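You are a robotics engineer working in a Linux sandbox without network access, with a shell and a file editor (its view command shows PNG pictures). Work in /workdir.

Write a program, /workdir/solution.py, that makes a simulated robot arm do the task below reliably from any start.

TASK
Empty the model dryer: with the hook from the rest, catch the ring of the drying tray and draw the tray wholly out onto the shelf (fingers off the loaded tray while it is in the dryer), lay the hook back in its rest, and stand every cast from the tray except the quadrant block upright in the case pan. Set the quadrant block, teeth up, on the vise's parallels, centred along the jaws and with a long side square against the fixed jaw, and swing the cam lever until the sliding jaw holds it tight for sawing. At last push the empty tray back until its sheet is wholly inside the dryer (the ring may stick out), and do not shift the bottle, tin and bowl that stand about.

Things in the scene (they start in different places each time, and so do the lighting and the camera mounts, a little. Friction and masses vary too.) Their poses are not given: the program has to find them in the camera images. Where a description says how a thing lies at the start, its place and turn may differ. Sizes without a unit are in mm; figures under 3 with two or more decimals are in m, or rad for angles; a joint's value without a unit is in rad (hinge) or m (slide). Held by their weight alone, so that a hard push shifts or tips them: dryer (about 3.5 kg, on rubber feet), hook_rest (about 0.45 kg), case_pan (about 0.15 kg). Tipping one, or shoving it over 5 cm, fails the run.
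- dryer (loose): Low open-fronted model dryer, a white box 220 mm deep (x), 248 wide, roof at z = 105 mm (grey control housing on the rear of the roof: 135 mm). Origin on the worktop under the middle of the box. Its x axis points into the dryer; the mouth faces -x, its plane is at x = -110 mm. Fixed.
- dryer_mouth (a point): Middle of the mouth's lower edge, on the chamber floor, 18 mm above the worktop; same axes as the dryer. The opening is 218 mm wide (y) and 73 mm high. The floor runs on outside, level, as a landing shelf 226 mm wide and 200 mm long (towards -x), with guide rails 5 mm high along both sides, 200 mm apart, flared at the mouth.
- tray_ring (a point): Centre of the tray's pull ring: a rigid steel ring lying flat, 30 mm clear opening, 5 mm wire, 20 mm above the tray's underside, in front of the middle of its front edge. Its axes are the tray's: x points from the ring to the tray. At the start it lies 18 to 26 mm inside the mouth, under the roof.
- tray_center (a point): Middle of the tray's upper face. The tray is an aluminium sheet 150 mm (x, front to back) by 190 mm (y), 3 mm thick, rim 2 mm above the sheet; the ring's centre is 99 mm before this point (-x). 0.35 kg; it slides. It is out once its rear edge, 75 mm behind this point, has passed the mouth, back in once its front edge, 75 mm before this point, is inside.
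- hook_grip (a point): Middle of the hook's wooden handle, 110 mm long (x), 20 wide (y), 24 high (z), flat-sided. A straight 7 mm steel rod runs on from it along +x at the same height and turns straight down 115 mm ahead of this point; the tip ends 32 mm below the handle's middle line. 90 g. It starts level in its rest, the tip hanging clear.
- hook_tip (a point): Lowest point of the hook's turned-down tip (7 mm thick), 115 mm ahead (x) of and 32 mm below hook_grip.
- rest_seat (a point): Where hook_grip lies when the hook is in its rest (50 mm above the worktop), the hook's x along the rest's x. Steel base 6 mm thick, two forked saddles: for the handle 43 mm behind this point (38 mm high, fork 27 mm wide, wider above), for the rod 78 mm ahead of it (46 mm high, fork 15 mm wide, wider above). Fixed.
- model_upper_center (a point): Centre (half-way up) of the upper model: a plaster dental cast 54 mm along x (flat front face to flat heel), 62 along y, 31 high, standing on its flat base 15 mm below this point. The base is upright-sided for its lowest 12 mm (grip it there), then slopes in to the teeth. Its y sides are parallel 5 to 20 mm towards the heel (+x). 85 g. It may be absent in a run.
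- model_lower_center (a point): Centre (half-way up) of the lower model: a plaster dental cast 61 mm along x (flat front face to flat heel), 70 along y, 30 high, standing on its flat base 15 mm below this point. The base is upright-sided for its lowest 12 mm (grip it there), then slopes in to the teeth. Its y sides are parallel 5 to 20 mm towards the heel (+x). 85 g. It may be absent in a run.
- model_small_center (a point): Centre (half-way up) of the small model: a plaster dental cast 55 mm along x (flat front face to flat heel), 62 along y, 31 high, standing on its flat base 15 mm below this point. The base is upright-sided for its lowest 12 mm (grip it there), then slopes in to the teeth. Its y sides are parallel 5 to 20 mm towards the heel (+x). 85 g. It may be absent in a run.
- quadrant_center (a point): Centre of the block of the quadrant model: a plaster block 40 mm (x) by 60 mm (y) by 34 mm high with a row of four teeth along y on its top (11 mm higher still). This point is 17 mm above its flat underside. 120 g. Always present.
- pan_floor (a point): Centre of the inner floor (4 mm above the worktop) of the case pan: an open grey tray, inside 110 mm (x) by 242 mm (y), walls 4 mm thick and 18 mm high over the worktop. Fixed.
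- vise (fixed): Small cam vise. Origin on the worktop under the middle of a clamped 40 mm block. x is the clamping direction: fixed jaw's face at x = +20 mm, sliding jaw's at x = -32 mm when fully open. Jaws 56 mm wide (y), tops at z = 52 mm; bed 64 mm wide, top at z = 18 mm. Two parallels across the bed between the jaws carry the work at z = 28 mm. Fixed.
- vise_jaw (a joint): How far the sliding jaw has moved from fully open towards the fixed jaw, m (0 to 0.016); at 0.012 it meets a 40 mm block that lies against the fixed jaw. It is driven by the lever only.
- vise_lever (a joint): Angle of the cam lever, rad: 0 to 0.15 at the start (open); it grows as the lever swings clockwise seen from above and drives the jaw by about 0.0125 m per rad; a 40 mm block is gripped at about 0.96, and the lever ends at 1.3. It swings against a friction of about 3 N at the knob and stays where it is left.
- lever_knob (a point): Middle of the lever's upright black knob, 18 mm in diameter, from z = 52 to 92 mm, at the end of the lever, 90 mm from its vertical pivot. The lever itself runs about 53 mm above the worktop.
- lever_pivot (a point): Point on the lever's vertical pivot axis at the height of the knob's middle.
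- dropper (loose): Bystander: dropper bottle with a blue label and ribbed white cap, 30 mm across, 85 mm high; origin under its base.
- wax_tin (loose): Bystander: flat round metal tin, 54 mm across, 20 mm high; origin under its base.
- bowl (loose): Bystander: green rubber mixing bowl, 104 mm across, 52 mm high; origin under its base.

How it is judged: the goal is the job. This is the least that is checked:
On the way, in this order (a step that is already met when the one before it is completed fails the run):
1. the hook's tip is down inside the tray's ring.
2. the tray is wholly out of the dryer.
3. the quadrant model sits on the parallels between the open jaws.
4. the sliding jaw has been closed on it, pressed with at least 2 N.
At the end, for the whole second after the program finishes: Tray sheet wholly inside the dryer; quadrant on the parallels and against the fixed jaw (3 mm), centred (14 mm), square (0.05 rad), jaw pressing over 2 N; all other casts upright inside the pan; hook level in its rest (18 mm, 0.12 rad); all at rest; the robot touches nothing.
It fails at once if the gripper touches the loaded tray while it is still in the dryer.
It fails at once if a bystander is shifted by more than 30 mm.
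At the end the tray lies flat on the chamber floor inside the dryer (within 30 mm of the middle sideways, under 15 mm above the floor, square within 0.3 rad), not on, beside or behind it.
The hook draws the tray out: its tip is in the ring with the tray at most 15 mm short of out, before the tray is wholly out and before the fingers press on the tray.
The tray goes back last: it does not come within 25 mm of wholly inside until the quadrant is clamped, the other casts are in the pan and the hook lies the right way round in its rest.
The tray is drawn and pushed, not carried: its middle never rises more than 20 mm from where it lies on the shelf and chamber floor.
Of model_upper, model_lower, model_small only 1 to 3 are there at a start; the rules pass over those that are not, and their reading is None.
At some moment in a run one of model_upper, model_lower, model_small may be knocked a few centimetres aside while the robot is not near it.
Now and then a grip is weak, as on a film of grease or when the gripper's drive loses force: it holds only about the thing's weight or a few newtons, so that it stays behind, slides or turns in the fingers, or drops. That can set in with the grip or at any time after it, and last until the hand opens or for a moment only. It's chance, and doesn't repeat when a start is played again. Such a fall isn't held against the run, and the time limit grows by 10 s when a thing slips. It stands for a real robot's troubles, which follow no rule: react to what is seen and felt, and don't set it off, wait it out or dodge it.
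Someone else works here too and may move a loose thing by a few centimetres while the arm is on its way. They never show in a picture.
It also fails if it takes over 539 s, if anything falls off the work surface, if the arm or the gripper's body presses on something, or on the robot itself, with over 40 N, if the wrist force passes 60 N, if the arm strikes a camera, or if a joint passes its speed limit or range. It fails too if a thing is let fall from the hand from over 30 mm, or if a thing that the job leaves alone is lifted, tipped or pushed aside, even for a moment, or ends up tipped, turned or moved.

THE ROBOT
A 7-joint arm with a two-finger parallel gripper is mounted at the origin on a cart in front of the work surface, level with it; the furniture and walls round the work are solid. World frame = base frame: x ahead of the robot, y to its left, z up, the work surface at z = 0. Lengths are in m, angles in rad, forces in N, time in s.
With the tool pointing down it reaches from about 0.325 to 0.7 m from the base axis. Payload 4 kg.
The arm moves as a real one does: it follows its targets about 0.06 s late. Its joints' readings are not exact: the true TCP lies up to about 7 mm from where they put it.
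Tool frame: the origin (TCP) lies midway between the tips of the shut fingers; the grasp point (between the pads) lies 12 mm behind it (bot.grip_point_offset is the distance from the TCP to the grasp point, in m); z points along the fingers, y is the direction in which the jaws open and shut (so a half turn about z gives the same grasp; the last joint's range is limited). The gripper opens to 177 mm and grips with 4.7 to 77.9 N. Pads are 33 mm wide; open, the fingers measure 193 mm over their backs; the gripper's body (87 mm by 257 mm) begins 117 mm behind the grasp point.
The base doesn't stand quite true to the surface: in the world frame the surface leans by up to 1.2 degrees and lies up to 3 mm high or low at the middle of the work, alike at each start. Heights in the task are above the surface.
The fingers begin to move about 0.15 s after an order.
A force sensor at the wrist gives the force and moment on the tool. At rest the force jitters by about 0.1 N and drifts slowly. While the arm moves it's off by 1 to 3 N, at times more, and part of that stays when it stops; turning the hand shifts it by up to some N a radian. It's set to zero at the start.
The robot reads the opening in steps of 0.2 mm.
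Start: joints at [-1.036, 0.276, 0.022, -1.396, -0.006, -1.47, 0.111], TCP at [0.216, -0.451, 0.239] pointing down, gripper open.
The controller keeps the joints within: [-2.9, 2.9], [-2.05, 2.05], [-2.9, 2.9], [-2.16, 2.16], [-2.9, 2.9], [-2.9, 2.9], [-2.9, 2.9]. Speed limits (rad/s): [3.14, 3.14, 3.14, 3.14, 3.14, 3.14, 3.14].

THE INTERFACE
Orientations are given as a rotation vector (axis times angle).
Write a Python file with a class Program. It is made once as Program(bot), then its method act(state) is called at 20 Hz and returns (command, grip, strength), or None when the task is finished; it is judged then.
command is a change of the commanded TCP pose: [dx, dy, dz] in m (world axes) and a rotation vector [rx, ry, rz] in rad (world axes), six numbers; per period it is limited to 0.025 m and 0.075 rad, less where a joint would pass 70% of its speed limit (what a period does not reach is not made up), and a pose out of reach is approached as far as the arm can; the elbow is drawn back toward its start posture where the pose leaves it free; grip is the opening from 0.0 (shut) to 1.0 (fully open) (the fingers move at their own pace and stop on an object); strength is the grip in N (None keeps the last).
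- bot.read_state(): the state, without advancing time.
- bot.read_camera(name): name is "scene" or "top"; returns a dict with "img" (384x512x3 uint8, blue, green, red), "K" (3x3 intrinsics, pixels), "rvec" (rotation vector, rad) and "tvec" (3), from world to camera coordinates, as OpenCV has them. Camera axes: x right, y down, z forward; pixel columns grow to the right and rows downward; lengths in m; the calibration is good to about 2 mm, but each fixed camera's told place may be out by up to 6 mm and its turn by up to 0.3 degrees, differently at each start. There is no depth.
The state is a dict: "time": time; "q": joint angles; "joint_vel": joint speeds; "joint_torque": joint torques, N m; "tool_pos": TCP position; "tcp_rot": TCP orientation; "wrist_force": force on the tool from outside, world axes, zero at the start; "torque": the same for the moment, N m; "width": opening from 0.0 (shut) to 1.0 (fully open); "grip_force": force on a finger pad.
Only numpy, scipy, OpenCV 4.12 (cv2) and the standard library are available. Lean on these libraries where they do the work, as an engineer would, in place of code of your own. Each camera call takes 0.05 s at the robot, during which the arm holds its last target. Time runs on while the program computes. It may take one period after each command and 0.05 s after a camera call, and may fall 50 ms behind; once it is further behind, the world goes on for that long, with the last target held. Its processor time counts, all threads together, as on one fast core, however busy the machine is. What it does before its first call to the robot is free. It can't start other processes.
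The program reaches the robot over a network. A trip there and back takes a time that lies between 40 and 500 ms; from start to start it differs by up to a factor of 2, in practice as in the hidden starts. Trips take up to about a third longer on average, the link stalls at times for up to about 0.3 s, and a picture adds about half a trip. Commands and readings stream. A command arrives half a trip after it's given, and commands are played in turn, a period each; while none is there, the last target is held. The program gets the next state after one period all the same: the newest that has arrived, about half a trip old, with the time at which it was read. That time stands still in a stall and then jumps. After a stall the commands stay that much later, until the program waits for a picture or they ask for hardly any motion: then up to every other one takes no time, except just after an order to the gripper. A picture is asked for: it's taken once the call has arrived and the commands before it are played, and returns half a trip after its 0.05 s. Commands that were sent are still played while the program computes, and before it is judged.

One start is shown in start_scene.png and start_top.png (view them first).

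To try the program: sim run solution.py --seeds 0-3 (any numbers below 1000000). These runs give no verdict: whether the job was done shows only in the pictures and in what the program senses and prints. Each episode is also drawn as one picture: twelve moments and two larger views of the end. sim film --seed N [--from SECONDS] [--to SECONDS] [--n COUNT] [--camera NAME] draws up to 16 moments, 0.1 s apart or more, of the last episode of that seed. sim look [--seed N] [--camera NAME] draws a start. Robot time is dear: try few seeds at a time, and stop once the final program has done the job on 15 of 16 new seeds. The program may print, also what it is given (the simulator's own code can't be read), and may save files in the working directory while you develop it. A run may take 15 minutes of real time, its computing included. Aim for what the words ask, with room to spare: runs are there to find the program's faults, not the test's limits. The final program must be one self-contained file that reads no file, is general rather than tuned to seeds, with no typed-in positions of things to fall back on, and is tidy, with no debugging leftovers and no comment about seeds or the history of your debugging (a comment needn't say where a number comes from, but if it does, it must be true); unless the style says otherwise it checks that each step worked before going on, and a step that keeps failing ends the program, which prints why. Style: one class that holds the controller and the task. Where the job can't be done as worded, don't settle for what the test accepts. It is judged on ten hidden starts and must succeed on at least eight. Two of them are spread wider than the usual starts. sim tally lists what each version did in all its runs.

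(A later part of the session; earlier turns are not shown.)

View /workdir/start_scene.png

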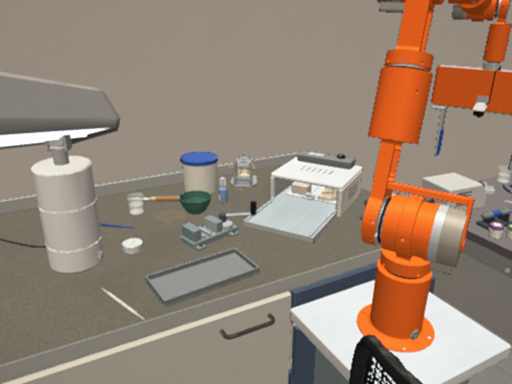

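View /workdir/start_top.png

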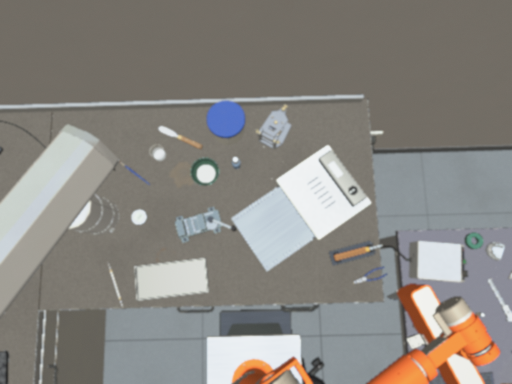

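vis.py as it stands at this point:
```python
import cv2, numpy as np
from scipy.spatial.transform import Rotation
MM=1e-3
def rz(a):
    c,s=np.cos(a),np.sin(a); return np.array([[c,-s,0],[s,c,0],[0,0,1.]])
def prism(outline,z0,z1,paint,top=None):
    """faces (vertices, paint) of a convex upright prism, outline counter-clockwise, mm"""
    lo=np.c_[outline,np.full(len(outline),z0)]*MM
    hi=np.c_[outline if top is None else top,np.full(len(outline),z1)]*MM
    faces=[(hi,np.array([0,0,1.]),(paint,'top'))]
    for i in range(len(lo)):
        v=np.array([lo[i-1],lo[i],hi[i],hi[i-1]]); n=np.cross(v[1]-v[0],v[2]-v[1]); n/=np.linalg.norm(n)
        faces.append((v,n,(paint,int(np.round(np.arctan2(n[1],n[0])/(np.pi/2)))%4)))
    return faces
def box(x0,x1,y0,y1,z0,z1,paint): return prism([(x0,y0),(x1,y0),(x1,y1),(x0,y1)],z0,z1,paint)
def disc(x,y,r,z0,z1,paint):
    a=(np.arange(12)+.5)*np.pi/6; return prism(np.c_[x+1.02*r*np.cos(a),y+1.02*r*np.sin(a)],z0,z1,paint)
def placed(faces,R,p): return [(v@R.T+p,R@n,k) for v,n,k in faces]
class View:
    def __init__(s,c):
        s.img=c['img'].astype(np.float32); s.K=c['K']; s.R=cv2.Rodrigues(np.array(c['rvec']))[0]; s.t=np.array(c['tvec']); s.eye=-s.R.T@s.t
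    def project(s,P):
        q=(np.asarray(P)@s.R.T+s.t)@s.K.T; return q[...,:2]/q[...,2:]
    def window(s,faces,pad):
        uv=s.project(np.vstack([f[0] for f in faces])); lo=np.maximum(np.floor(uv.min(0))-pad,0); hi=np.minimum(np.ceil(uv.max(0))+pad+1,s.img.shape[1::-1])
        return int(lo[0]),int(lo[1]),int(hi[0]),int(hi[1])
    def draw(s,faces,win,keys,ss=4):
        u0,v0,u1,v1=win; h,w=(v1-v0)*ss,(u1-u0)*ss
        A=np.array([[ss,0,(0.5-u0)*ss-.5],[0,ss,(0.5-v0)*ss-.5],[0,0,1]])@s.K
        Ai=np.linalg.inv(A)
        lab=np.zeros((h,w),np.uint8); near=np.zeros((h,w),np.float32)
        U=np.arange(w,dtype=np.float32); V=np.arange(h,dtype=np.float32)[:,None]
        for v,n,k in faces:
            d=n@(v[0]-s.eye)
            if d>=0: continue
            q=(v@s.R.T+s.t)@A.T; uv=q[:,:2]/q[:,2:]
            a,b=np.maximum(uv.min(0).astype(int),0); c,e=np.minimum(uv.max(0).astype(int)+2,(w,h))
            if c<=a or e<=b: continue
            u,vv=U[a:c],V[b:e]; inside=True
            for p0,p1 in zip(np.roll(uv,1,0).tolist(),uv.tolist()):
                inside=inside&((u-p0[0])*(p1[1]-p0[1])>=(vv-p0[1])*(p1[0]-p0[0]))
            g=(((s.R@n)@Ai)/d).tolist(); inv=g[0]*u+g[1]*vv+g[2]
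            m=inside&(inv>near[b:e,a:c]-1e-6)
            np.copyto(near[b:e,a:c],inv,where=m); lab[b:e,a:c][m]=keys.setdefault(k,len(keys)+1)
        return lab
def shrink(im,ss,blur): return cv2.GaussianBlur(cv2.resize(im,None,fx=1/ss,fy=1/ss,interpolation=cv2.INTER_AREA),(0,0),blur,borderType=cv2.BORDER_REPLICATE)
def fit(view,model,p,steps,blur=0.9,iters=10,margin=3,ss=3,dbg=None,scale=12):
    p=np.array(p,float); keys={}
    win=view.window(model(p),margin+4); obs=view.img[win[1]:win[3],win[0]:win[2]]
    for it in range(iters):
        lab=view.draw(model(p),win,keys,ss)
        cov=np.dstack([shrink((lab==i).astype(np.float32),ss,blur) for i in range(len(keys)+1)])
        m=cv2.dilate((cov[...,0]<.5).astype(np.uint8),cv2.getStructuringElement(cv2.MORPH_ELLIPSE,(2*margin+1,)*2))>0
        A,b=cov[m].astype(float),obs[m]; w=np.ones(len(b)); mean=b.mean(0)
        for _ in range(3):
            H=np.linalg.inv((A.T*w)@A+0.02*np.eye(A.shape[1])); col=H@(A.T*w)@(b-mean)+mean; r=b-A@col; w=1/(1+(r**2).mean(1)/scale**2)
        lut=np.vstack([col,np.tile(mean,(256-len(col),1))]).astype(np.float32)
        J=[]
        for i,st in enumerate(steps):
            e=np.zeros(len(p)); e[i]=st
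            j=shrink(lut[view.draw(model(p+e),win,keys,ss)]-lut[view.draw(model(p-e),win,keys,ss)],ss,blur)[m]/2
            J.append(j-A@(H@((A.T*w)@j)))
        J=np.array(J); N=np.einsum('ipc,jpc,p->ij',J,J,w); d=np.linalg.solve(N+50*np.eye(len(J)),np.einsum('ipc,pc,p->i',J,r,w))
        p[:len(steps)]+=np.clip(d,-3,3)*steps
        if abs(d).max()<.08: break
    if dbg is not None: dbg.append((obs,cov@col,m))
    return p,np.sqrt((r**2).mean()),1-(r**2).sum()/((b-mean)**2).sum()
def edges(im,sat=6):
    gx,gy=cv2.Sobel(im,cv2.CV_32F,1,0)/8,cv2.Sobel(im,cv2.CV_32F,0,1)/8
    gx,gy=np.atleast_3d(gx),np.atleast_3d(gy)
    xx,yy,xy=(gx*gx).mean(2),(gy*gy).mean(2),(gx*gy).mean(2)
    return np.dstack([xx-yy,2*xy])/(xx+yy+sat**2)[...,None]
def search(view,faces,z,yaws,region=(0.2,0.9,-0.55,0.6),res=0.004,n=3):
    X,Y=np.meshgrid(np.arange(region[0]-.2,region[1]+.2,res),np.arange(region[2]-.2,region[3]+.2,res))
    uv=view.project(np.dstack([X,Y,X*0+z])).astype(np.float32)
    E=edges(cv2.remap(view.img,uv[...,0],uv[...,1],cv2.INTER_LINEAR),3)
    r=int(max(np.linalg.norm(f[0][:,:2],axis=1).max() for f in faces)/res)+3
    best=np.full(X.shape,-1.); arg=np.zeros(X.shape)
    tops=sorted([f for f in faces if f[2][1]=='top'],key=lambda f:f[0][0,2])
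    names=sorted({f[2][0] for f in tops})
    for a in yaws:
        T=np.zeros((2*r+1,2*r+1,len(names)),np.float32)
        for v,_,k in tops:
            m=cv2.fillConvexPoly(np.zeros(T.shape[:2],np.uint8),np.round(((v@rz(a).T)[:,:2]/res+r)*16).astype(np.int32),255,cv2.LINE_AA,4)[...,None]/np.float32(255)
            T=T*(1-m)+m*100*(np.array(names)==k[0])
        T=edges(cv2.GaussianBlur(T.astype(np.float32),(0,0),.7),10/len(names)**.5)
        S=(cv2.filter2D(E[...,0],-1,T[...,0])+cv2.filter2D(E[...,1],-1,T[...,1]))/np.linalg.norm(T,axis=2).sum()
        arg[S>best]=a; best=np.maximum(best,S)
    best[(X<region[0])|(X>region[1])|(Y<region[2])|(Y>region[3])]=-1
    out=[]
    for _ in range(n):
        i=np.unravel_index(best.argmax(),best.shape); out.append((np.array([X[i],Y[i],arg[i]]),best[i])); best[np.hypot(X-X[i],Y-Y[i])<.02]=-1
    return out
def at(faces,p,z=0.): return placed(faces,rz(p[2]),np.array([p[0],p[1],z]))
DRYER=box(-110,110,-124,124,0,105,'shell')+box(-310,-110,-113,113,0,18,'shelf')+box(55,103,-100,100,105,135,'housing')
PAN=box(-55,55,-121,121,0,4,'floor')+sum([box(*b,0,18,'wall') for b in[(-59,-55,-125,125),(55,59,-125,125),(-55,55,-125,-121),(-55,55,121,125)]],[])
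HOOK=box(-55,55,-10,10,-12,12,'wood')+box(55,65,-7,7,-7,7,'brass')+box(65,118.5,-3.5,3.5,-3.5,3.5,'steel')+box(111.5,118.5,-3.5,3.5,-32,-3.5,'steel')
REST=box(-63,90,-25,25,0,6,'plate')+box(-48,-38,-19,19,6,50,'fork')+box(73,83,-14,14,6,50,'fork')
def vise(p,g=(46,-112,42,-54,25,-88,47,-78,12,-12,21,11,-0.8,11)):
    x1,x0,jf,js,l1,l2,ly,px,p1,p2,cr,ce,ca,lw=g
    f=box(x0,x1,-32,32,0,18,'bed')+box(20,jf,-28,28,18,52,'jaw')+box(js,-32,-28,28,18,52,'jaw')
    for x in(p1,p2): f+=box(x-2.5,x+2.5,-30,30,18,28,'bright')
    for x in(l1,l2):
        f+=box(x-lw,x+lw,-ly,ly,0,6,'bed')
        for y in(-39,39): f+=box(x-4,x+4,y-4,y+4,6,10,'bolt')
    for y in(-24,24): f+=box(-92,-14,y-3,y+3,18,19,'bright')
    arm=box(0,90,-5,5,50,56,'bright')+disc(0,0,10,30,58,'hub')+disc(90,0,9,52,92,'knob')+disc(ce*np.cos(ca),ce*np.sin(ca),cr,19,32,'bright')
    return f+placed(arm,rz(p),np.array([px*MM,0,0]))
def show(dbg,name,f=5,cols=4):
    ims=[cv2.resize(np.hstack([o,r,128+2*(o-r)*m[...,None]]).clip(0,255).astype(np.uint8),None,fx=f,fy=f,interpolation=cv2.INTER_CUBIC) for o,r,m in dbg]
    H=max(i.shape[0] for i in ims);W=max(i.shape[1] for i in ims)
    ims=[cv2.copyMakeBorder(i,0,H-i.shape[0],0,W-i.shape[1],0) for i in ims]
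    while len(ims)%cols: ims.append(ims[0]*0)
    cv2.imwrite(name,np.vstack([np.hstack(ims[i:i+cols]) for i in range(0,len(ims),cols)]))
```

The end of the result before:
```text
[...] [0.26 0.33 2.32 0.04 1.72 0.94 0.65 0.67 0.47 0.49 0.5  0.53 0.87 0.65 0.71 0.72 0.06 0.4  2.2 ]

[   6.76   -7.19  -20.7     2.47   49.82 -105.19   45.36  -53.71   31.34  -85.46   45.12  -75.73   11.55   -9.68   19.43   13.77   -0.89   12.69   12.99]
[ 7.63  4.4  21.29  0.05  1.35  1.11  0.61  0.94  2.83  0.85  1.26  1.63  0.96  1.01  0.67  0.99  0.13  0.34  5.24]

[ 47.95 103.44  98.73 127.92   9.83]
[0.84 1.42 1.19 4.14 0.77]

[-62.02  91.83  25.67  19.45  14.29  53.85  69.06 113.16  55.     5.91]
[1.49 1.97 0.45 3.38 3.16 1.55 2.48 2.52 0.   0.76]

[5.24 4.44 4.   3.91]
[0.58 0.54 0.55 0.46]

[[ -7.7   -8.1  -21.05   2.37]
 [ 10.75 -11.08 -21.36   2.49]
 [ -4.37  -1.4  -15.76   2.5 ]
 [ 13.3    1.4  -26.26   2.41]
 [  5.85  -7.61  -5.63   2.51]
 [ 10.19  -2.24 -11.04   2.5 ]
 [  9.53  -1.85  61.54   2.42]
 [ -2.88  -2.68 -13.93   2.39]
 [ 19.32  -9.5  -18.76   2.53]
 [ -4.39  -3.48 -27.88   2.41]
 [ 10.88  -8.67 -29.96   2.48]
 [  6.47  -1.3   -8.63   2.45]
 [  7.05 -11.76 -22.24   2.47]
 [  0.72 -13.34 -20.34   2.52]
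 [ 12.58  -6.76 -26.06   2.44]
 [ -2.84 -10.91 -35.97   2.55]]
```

```bash
cd /workdir; sed -i 's/g=(46,-112,42,-54,25,-88,47,-78,12,-12,21,11,-0.8,11)/g=(49,-107,45,-55,33,-85,46,-77.5,13,-9,20,16,-1.0,12.7)/; s/box(55,103,-100,100,105,135,/box(48,103,-99,99,105,128,/' vis.py
cat > ctl.py <<'E'
import pickle,time
def down(yaw): return Rotation.from_euler('z',yaw)*Rotation.from_euler('x',np.pi)
def wrap(a,per=2*np.pi): return (a+per/2)%per-per/2
class Base:
    def __init__(s,bot):
        s.bot=bot; s.st=bot.read_state(); s.p=s.st['tool_pos'].copy(); s.R=Rotation.from_rotvec(s.st['tcp_rot']); s.grip=1.; s.strength=20.
        s.log=[];s.pics=[]; s.gen=s.run(); s.tag=''
    def act(s,st):
        s.st=st; s.log.append(dict(st,cmd=s.p.copy(),tag=s.tag,g=s.grip,cr=s.R.as_rotvec()))
        c=next(s.gen,None)
        if c is None:
            pickle.dump((s.log,s.pics),open(s.name,'wb')); return None
        return c,s.grip,s.strength
    def pic(s,n):
        c=s.bot.read_camera(n); s.pics.append((s.tag,n,c,s.bot.read_state())); return View(c)
    def wait(s,t):
        for _ in range(round(t*20)): yield np.zeros(6)
    def to(s,p,R):
        c=np.r_[p-s.p,(R*s.R.inv()).as_rotvec()]; s.p,s.R=p,R; return c
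    def move(s,p,yaw=None,v=.25,settle=1.):
        p0,R0=s.p,s.R; p=np.array(p,float); w=np.zeros(3) if yaw is None else (down(yaw)*R0.inv()).as_rotvec()
        n=int(max(np.linalg.norm(p-p0)/v,np.linalg.norm(w)/.8,.2)*30)+1
        for i in range(1,n+1):
            u=i/n;u=u*u*(3-2*u); yield s.to(p0+u*(p-p0),Rotation.from_rotvec(w*u)*R0)
        yield from s.wait(settle)
    def touch(s,d,dist,v=.004,F=4):
        f0=s.st['wrist_force']; d=np.array(d,float); p0=s.p
        for i in range(int(dist/v*20)):
            if -(s.st['wrist_force']-f0)@d>F: break
            yield s.to(s.p+d*v/20,s.R)
        print(s.tag,'touch at',s.st['tool_pos'].round(4),'cmd',s.p.round(4),(s.st['wrist_force']-f0).round(1))
        yield from s.wait(.8)
        print('   held',s.st['tool_pos'].round(4),(s.st['wrist_force']-f0).round(1))
        yield from s.move(s.p-d*.008,v=.02,settle=.5)
def find(v):
    Y=np.arange(0,2*np.pi,.1);HR=REST+placed(HOOK,np.eye(3),[0,0,.05]);o=[]
    for k,faces,z,yw,m,st in (('d',DRYER,.06,Y,lambda p:at(DRYER,p),[.0015,.0015,.01]),('h',HR,.04,Y,lambda p:at(HR,p),[.0015,.0015,.02]),('v',vise(2.45),.03,Y,lambda p:at(vise(p[3]),p),[.0015,.0015,.02,.02])):
        c=search(v,faces,z,yw);p,e,r2=fit(v,m,np.r_[c[0][0],2.45][:len(st)],st);p[2]=wrap(p[2]);o.append(p);print(k,p.round(4))
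    return o
def loc(p,x,y,z): return np.array([p[0],p[1],0])+rz(p[2])@np.array([x,y,z])*MM
E
cat > e1_.py <<'E'
class Program(Base):
    def run(s):
        v=s.pic('top'); s.name='data/e1_%d.pkl'%(v.t[1]*1e5)
        D,H,V=find(v); print('t',s.bot.read_state()['time'])
        s.tag='close'; s.grip=0
        yield from s.move(loc(D,-220,0,240),D[2])
        s.tag='shelf'
        yield from s.move(loc(D,-220,0,38)); s.pic('top');s.pic('scene')
        yield from s.touch([0,0,-1],.035,v=.003)
        s.tag='front'
        yield from s.move(loc(D,-345,-30,50),settle=0); yield from s.move(loc(D,-345,-30,16))
        yield from s.touch([0,0,-1],.03,v=.003)
        yield from s.touch(rz(D[2])[:,0],.035,v=.003)
        print('front in dryer frame',rz(D[2]).T@(s.p-loc(D,0,0,0)))
        yield from s.move(s.p+[0,0,.11],settle=0)
        s.tag='vise'
        yield from s.move(loc(V,32,0,120),V[2]-np.pi/2,settle=0)
        yield from s.move(loc(V,32,0,68));s.pic('top');s.pic('scene')
        yield from s.touch([0,0,-1],.035,v=.003)
        z=s.p[2]
        s.grip=.35;s.strength=5;yield from s.wait(1.5)
        for yaw,g in((V[2]-np.pi/2,.32),(V[2],.55)):
            s.grip=g;yield from s.move(np.r_[s.p[:2],z+.005],yaw)
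            yield from s.move(s.p-[0,0,.025],v=.03)
            s.tag='pinch';f0=s.st['wrist_force'];s.grip=0;yield from s.wait(3)
            print('pinch',s.st['width']*177,s.st['grip_force'],rz(V[2]).T@(s.st['wrist_force']-f0),rz(V[2]).T@(s.st['tool_pos']-loc(V,0,0,0)))
            s.tag='unpinch';s.grip=g;yield from s.wait(1.5);yield from s.move(np.r_[s.p[:2],z+.005])
        s.tag='end'; yield from s.move(s.p+[0,0,.1]);s.pic('top');s.pic('scene')
E
cat vis.py ctl.py e1_.py > e1.py; time sim run e1.py --seeds 6; ls pics data/e1*
```

```text
seed 6: ran (84.8 s, 6.38 s of it while the program computed)
  peaks (forces smoothed over 0.04 s; joint_speed as a share of its limit): {'wrist_N': 15.24, 'joint_speed': 0.24}; upsets: ['model_small knocked at 9.2 s']
  printed:
    d [ 0.6645 -0.221  -1.0807]
    h [ 0.4609 -0.2614 -1.2822]
    v [0.5061 0.2191 1.5771 2.406 ]
    t 6.7917
    shelf touch at [ 0.5584 -0.0292  0.0174] cmd [ 0.5609 -0.0268  0.0116] [-0.9  0.6  4.8]
       held [ 0.5585 -0.0292  0.0173] [-2.   1.4 12.9]
    front touch at [0.4732 0.067  0.0007] cmd [ 0.4756  0.0693 -0.005 ] [-3.1  0.5  4.2]
       held [0.4731 0.067  0.0006] [-4.8  0.7 12.4]
    front touch at [0.4799 0.054  0.0066] cmd [0.4837 0.0542 0.003 ] [-2.1  3.5  1.8]
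       held [0.4799 0.0539 0.0066] [-2.5  7.2  2.3]
    front in dryer frame [-0.3359 -0.03    0.003 ]
    vise touch at [0.5033 0.2488 0.0563] cmd [0.5059 0.2511 0.0503] [-0.3  0.4  4.3]
       held [0.5033 0.2488 0.0562] [-2.2  0.4 13.5]
    pinch 31.76022547914318 4.961949437856674 [ 9.55816562 -3.48987208 -2.28318543] [0.03590721 0.00251509 0.04172516]
    pinch 55.9934611048478 5.00452509149909 [ 1.49310939 -6.33834977 -4.67279887] [ 0.02964967 -0.00207607  0.04240239]
seed 6 drawn, picture: /workdir/pics/film_19_6.png
1 run
data/e1_62101.pkl

pics:
S.png
T.png
a.png
a0.png
a1.png
b.png
b0.png
b1.png
d.png
film_19_6.png
h.png
look_1.png
r.png
v.png

real	1m55.318s
user	0m0.028s
sys	0m0.015s
```

View /workdir/pics/film_19_6.png

```bash
cd /workdir; cat > plot.py <<'E'
import numpy as np,cv2
def plot(t,series,name,W=1800,H=220):
    ims=[]
    for lab,Y in series:
        Y=np.array(Y,float).reshape(len(t),-1); im=np.full((H,W,3),255,np.uint8); lo,hi=Y.min(),Y.max()+1e-9
        for x in np.arange(np.ceil(t[0]),t[-1],max(1,round((t[-1]-t[0])/30))):
            u=int((x-t[0])/(t[-1]-t[0])*W);cv2.line(im,(u,0),(u,H),(220,)*3);cv2.putText(im,'%d'%x,(u,H-3),0,.4,(0,0,0))
        if lo<0<hi: cv2.line(im,(0,int(H-10+lo/(hi-lo)*(H-20))),(W,int(H-10+lo/(hi-lo)*(H-20))),(180,)*3)
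        for y,c in zip(Y.T,[(0,0,255),(0,160,0),(255,0,0),(0,0,0),(200,0,200),(0,180,180),(180,180,0)]):
            cv2.polylines(im,[np.c_[(t-t[0])/(t[-1]-t[0])*W,H-10-(y-lo)/(hi-lo)*(H-20)].astype(np.int32)],False,c,1,cv2.LINE_AA)
        cv2.putText(im,f'{lab} {lo:.3f}..{hi:.3f}',(5,15),0,.55,(0,0,0));cv2.line(im,(0,H-1),(W,H-1),0);ims.append(im)
    cv2.imwrite(name,np.vstack(ims))
E
python3 - <<'E'
import pickle;from plot import *
from scipy.spatial.transform import Rotation as Ro
L,P=pickle.load(open('data/e1_62101.pkl','rb'))
g=lambda k:np.array([l[k] for l in L])
t=g('time');t[0]=t[1]
er=(Ro.from_rotvec(g('tcp_rot'))*Ro.from_rotvec(g('cr')).inv()).as_rotvec()
plot(t,[('pos',g('tool_pos')),('err',np.clip(g('tool_pos')-g('cmd'),-.008,.008)),('rot err',np.clip(er,-.02,.02)),('F',g('wrist_force')),('T',g('torque')),('w',np.c_[g('width'),g('g'),g('grip_force')/20]),('q',g('q'))],'pics/p.png')
print(np.round(np.diff(t)[100:200],2))
cv2.imwrite('pics/a.png',cv2.resize(np.vstack([np.hstack([P[i][2]['img'],P[i+1][2]['img']]) for i in(1,3)]),None,fx=2,fy=2,interpolation=cv2.INTER_CUBIC))
E
```

View /workdir/pics/p.png

View /workdir/pics/a.png

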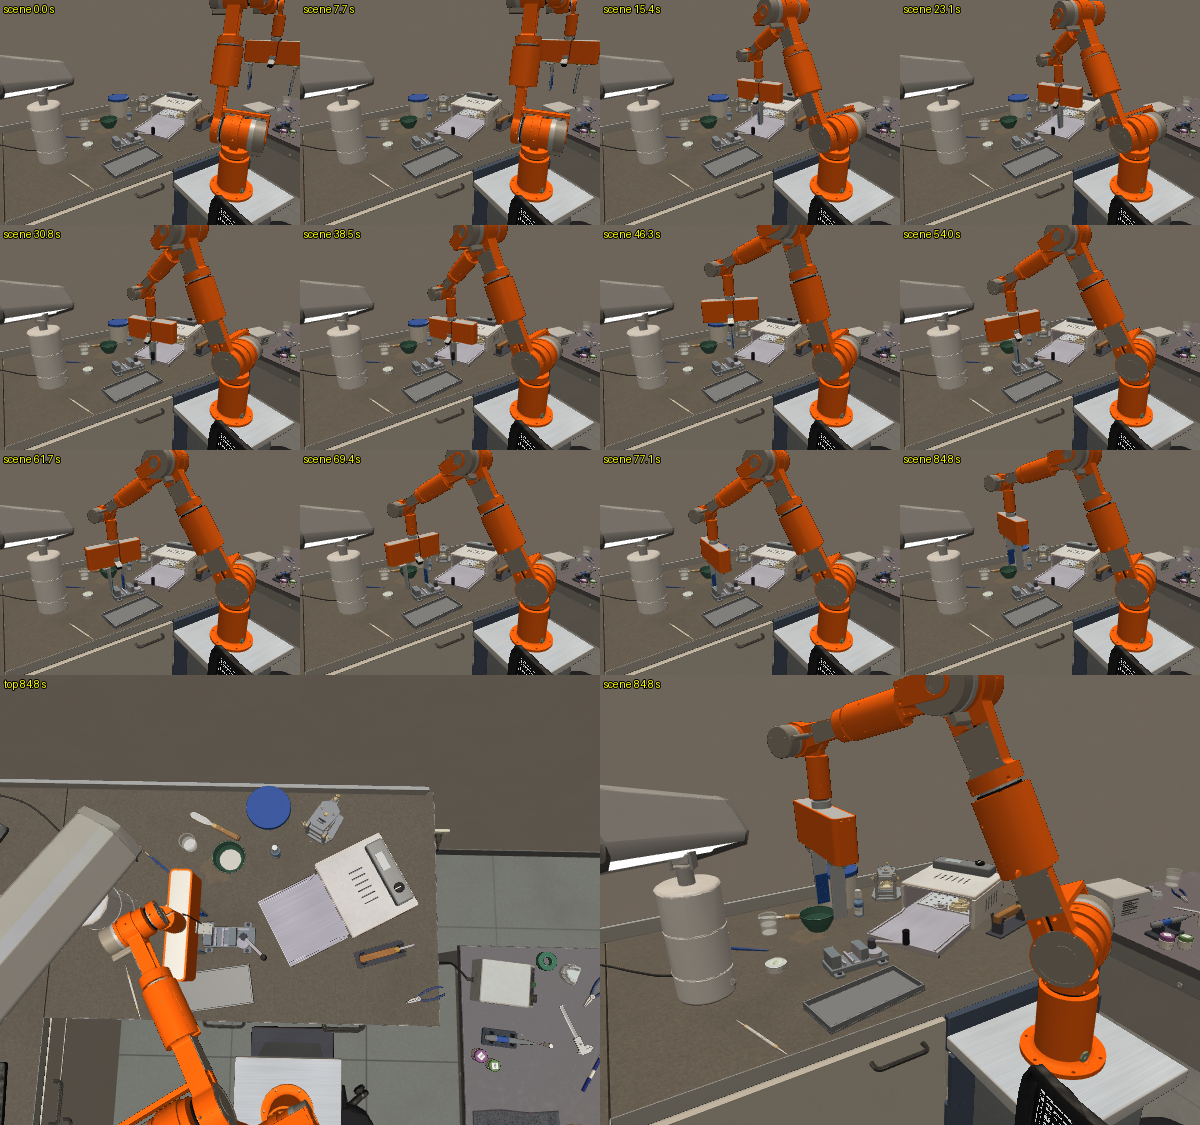

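```text
[0.05 0.08 0.05 0.05 0.03 0.05 0.05 0.06 0.03 0.   0.   0.1  0.12 0.05
 0.05 0.05 0.05 0.03 0.05 0.05 0.07 0.03 0.05 0.05 0.05 0.05 0.07 0.04
 0.04 0.05 0.06 1.25 0.   0.   0.   0.   0.25 0.07 0.05 0.04 0.05 0.03
 0.05 0.05 0.06 0.07 0.05 0.04 0.05 0.06 0.05 0.04 0.06 0.05 0.   0.03
 0.05 0.11 0.07 0.05 0.04 0.05 0.05 0.05 0.03 0.05 0.07 0.05 0.04 0.05
 0.05 0.05 0.05 0.05 0.05 0.06 0.05 0.04 0.05 0.05 0.05 0.   0.   0.13
 0.05 0.05 0.05 0.05 0.07 0.04 0.02 0.05 0.1  0.04 0.04 0.05 0.04 0.05
 0.06 0.05]
```

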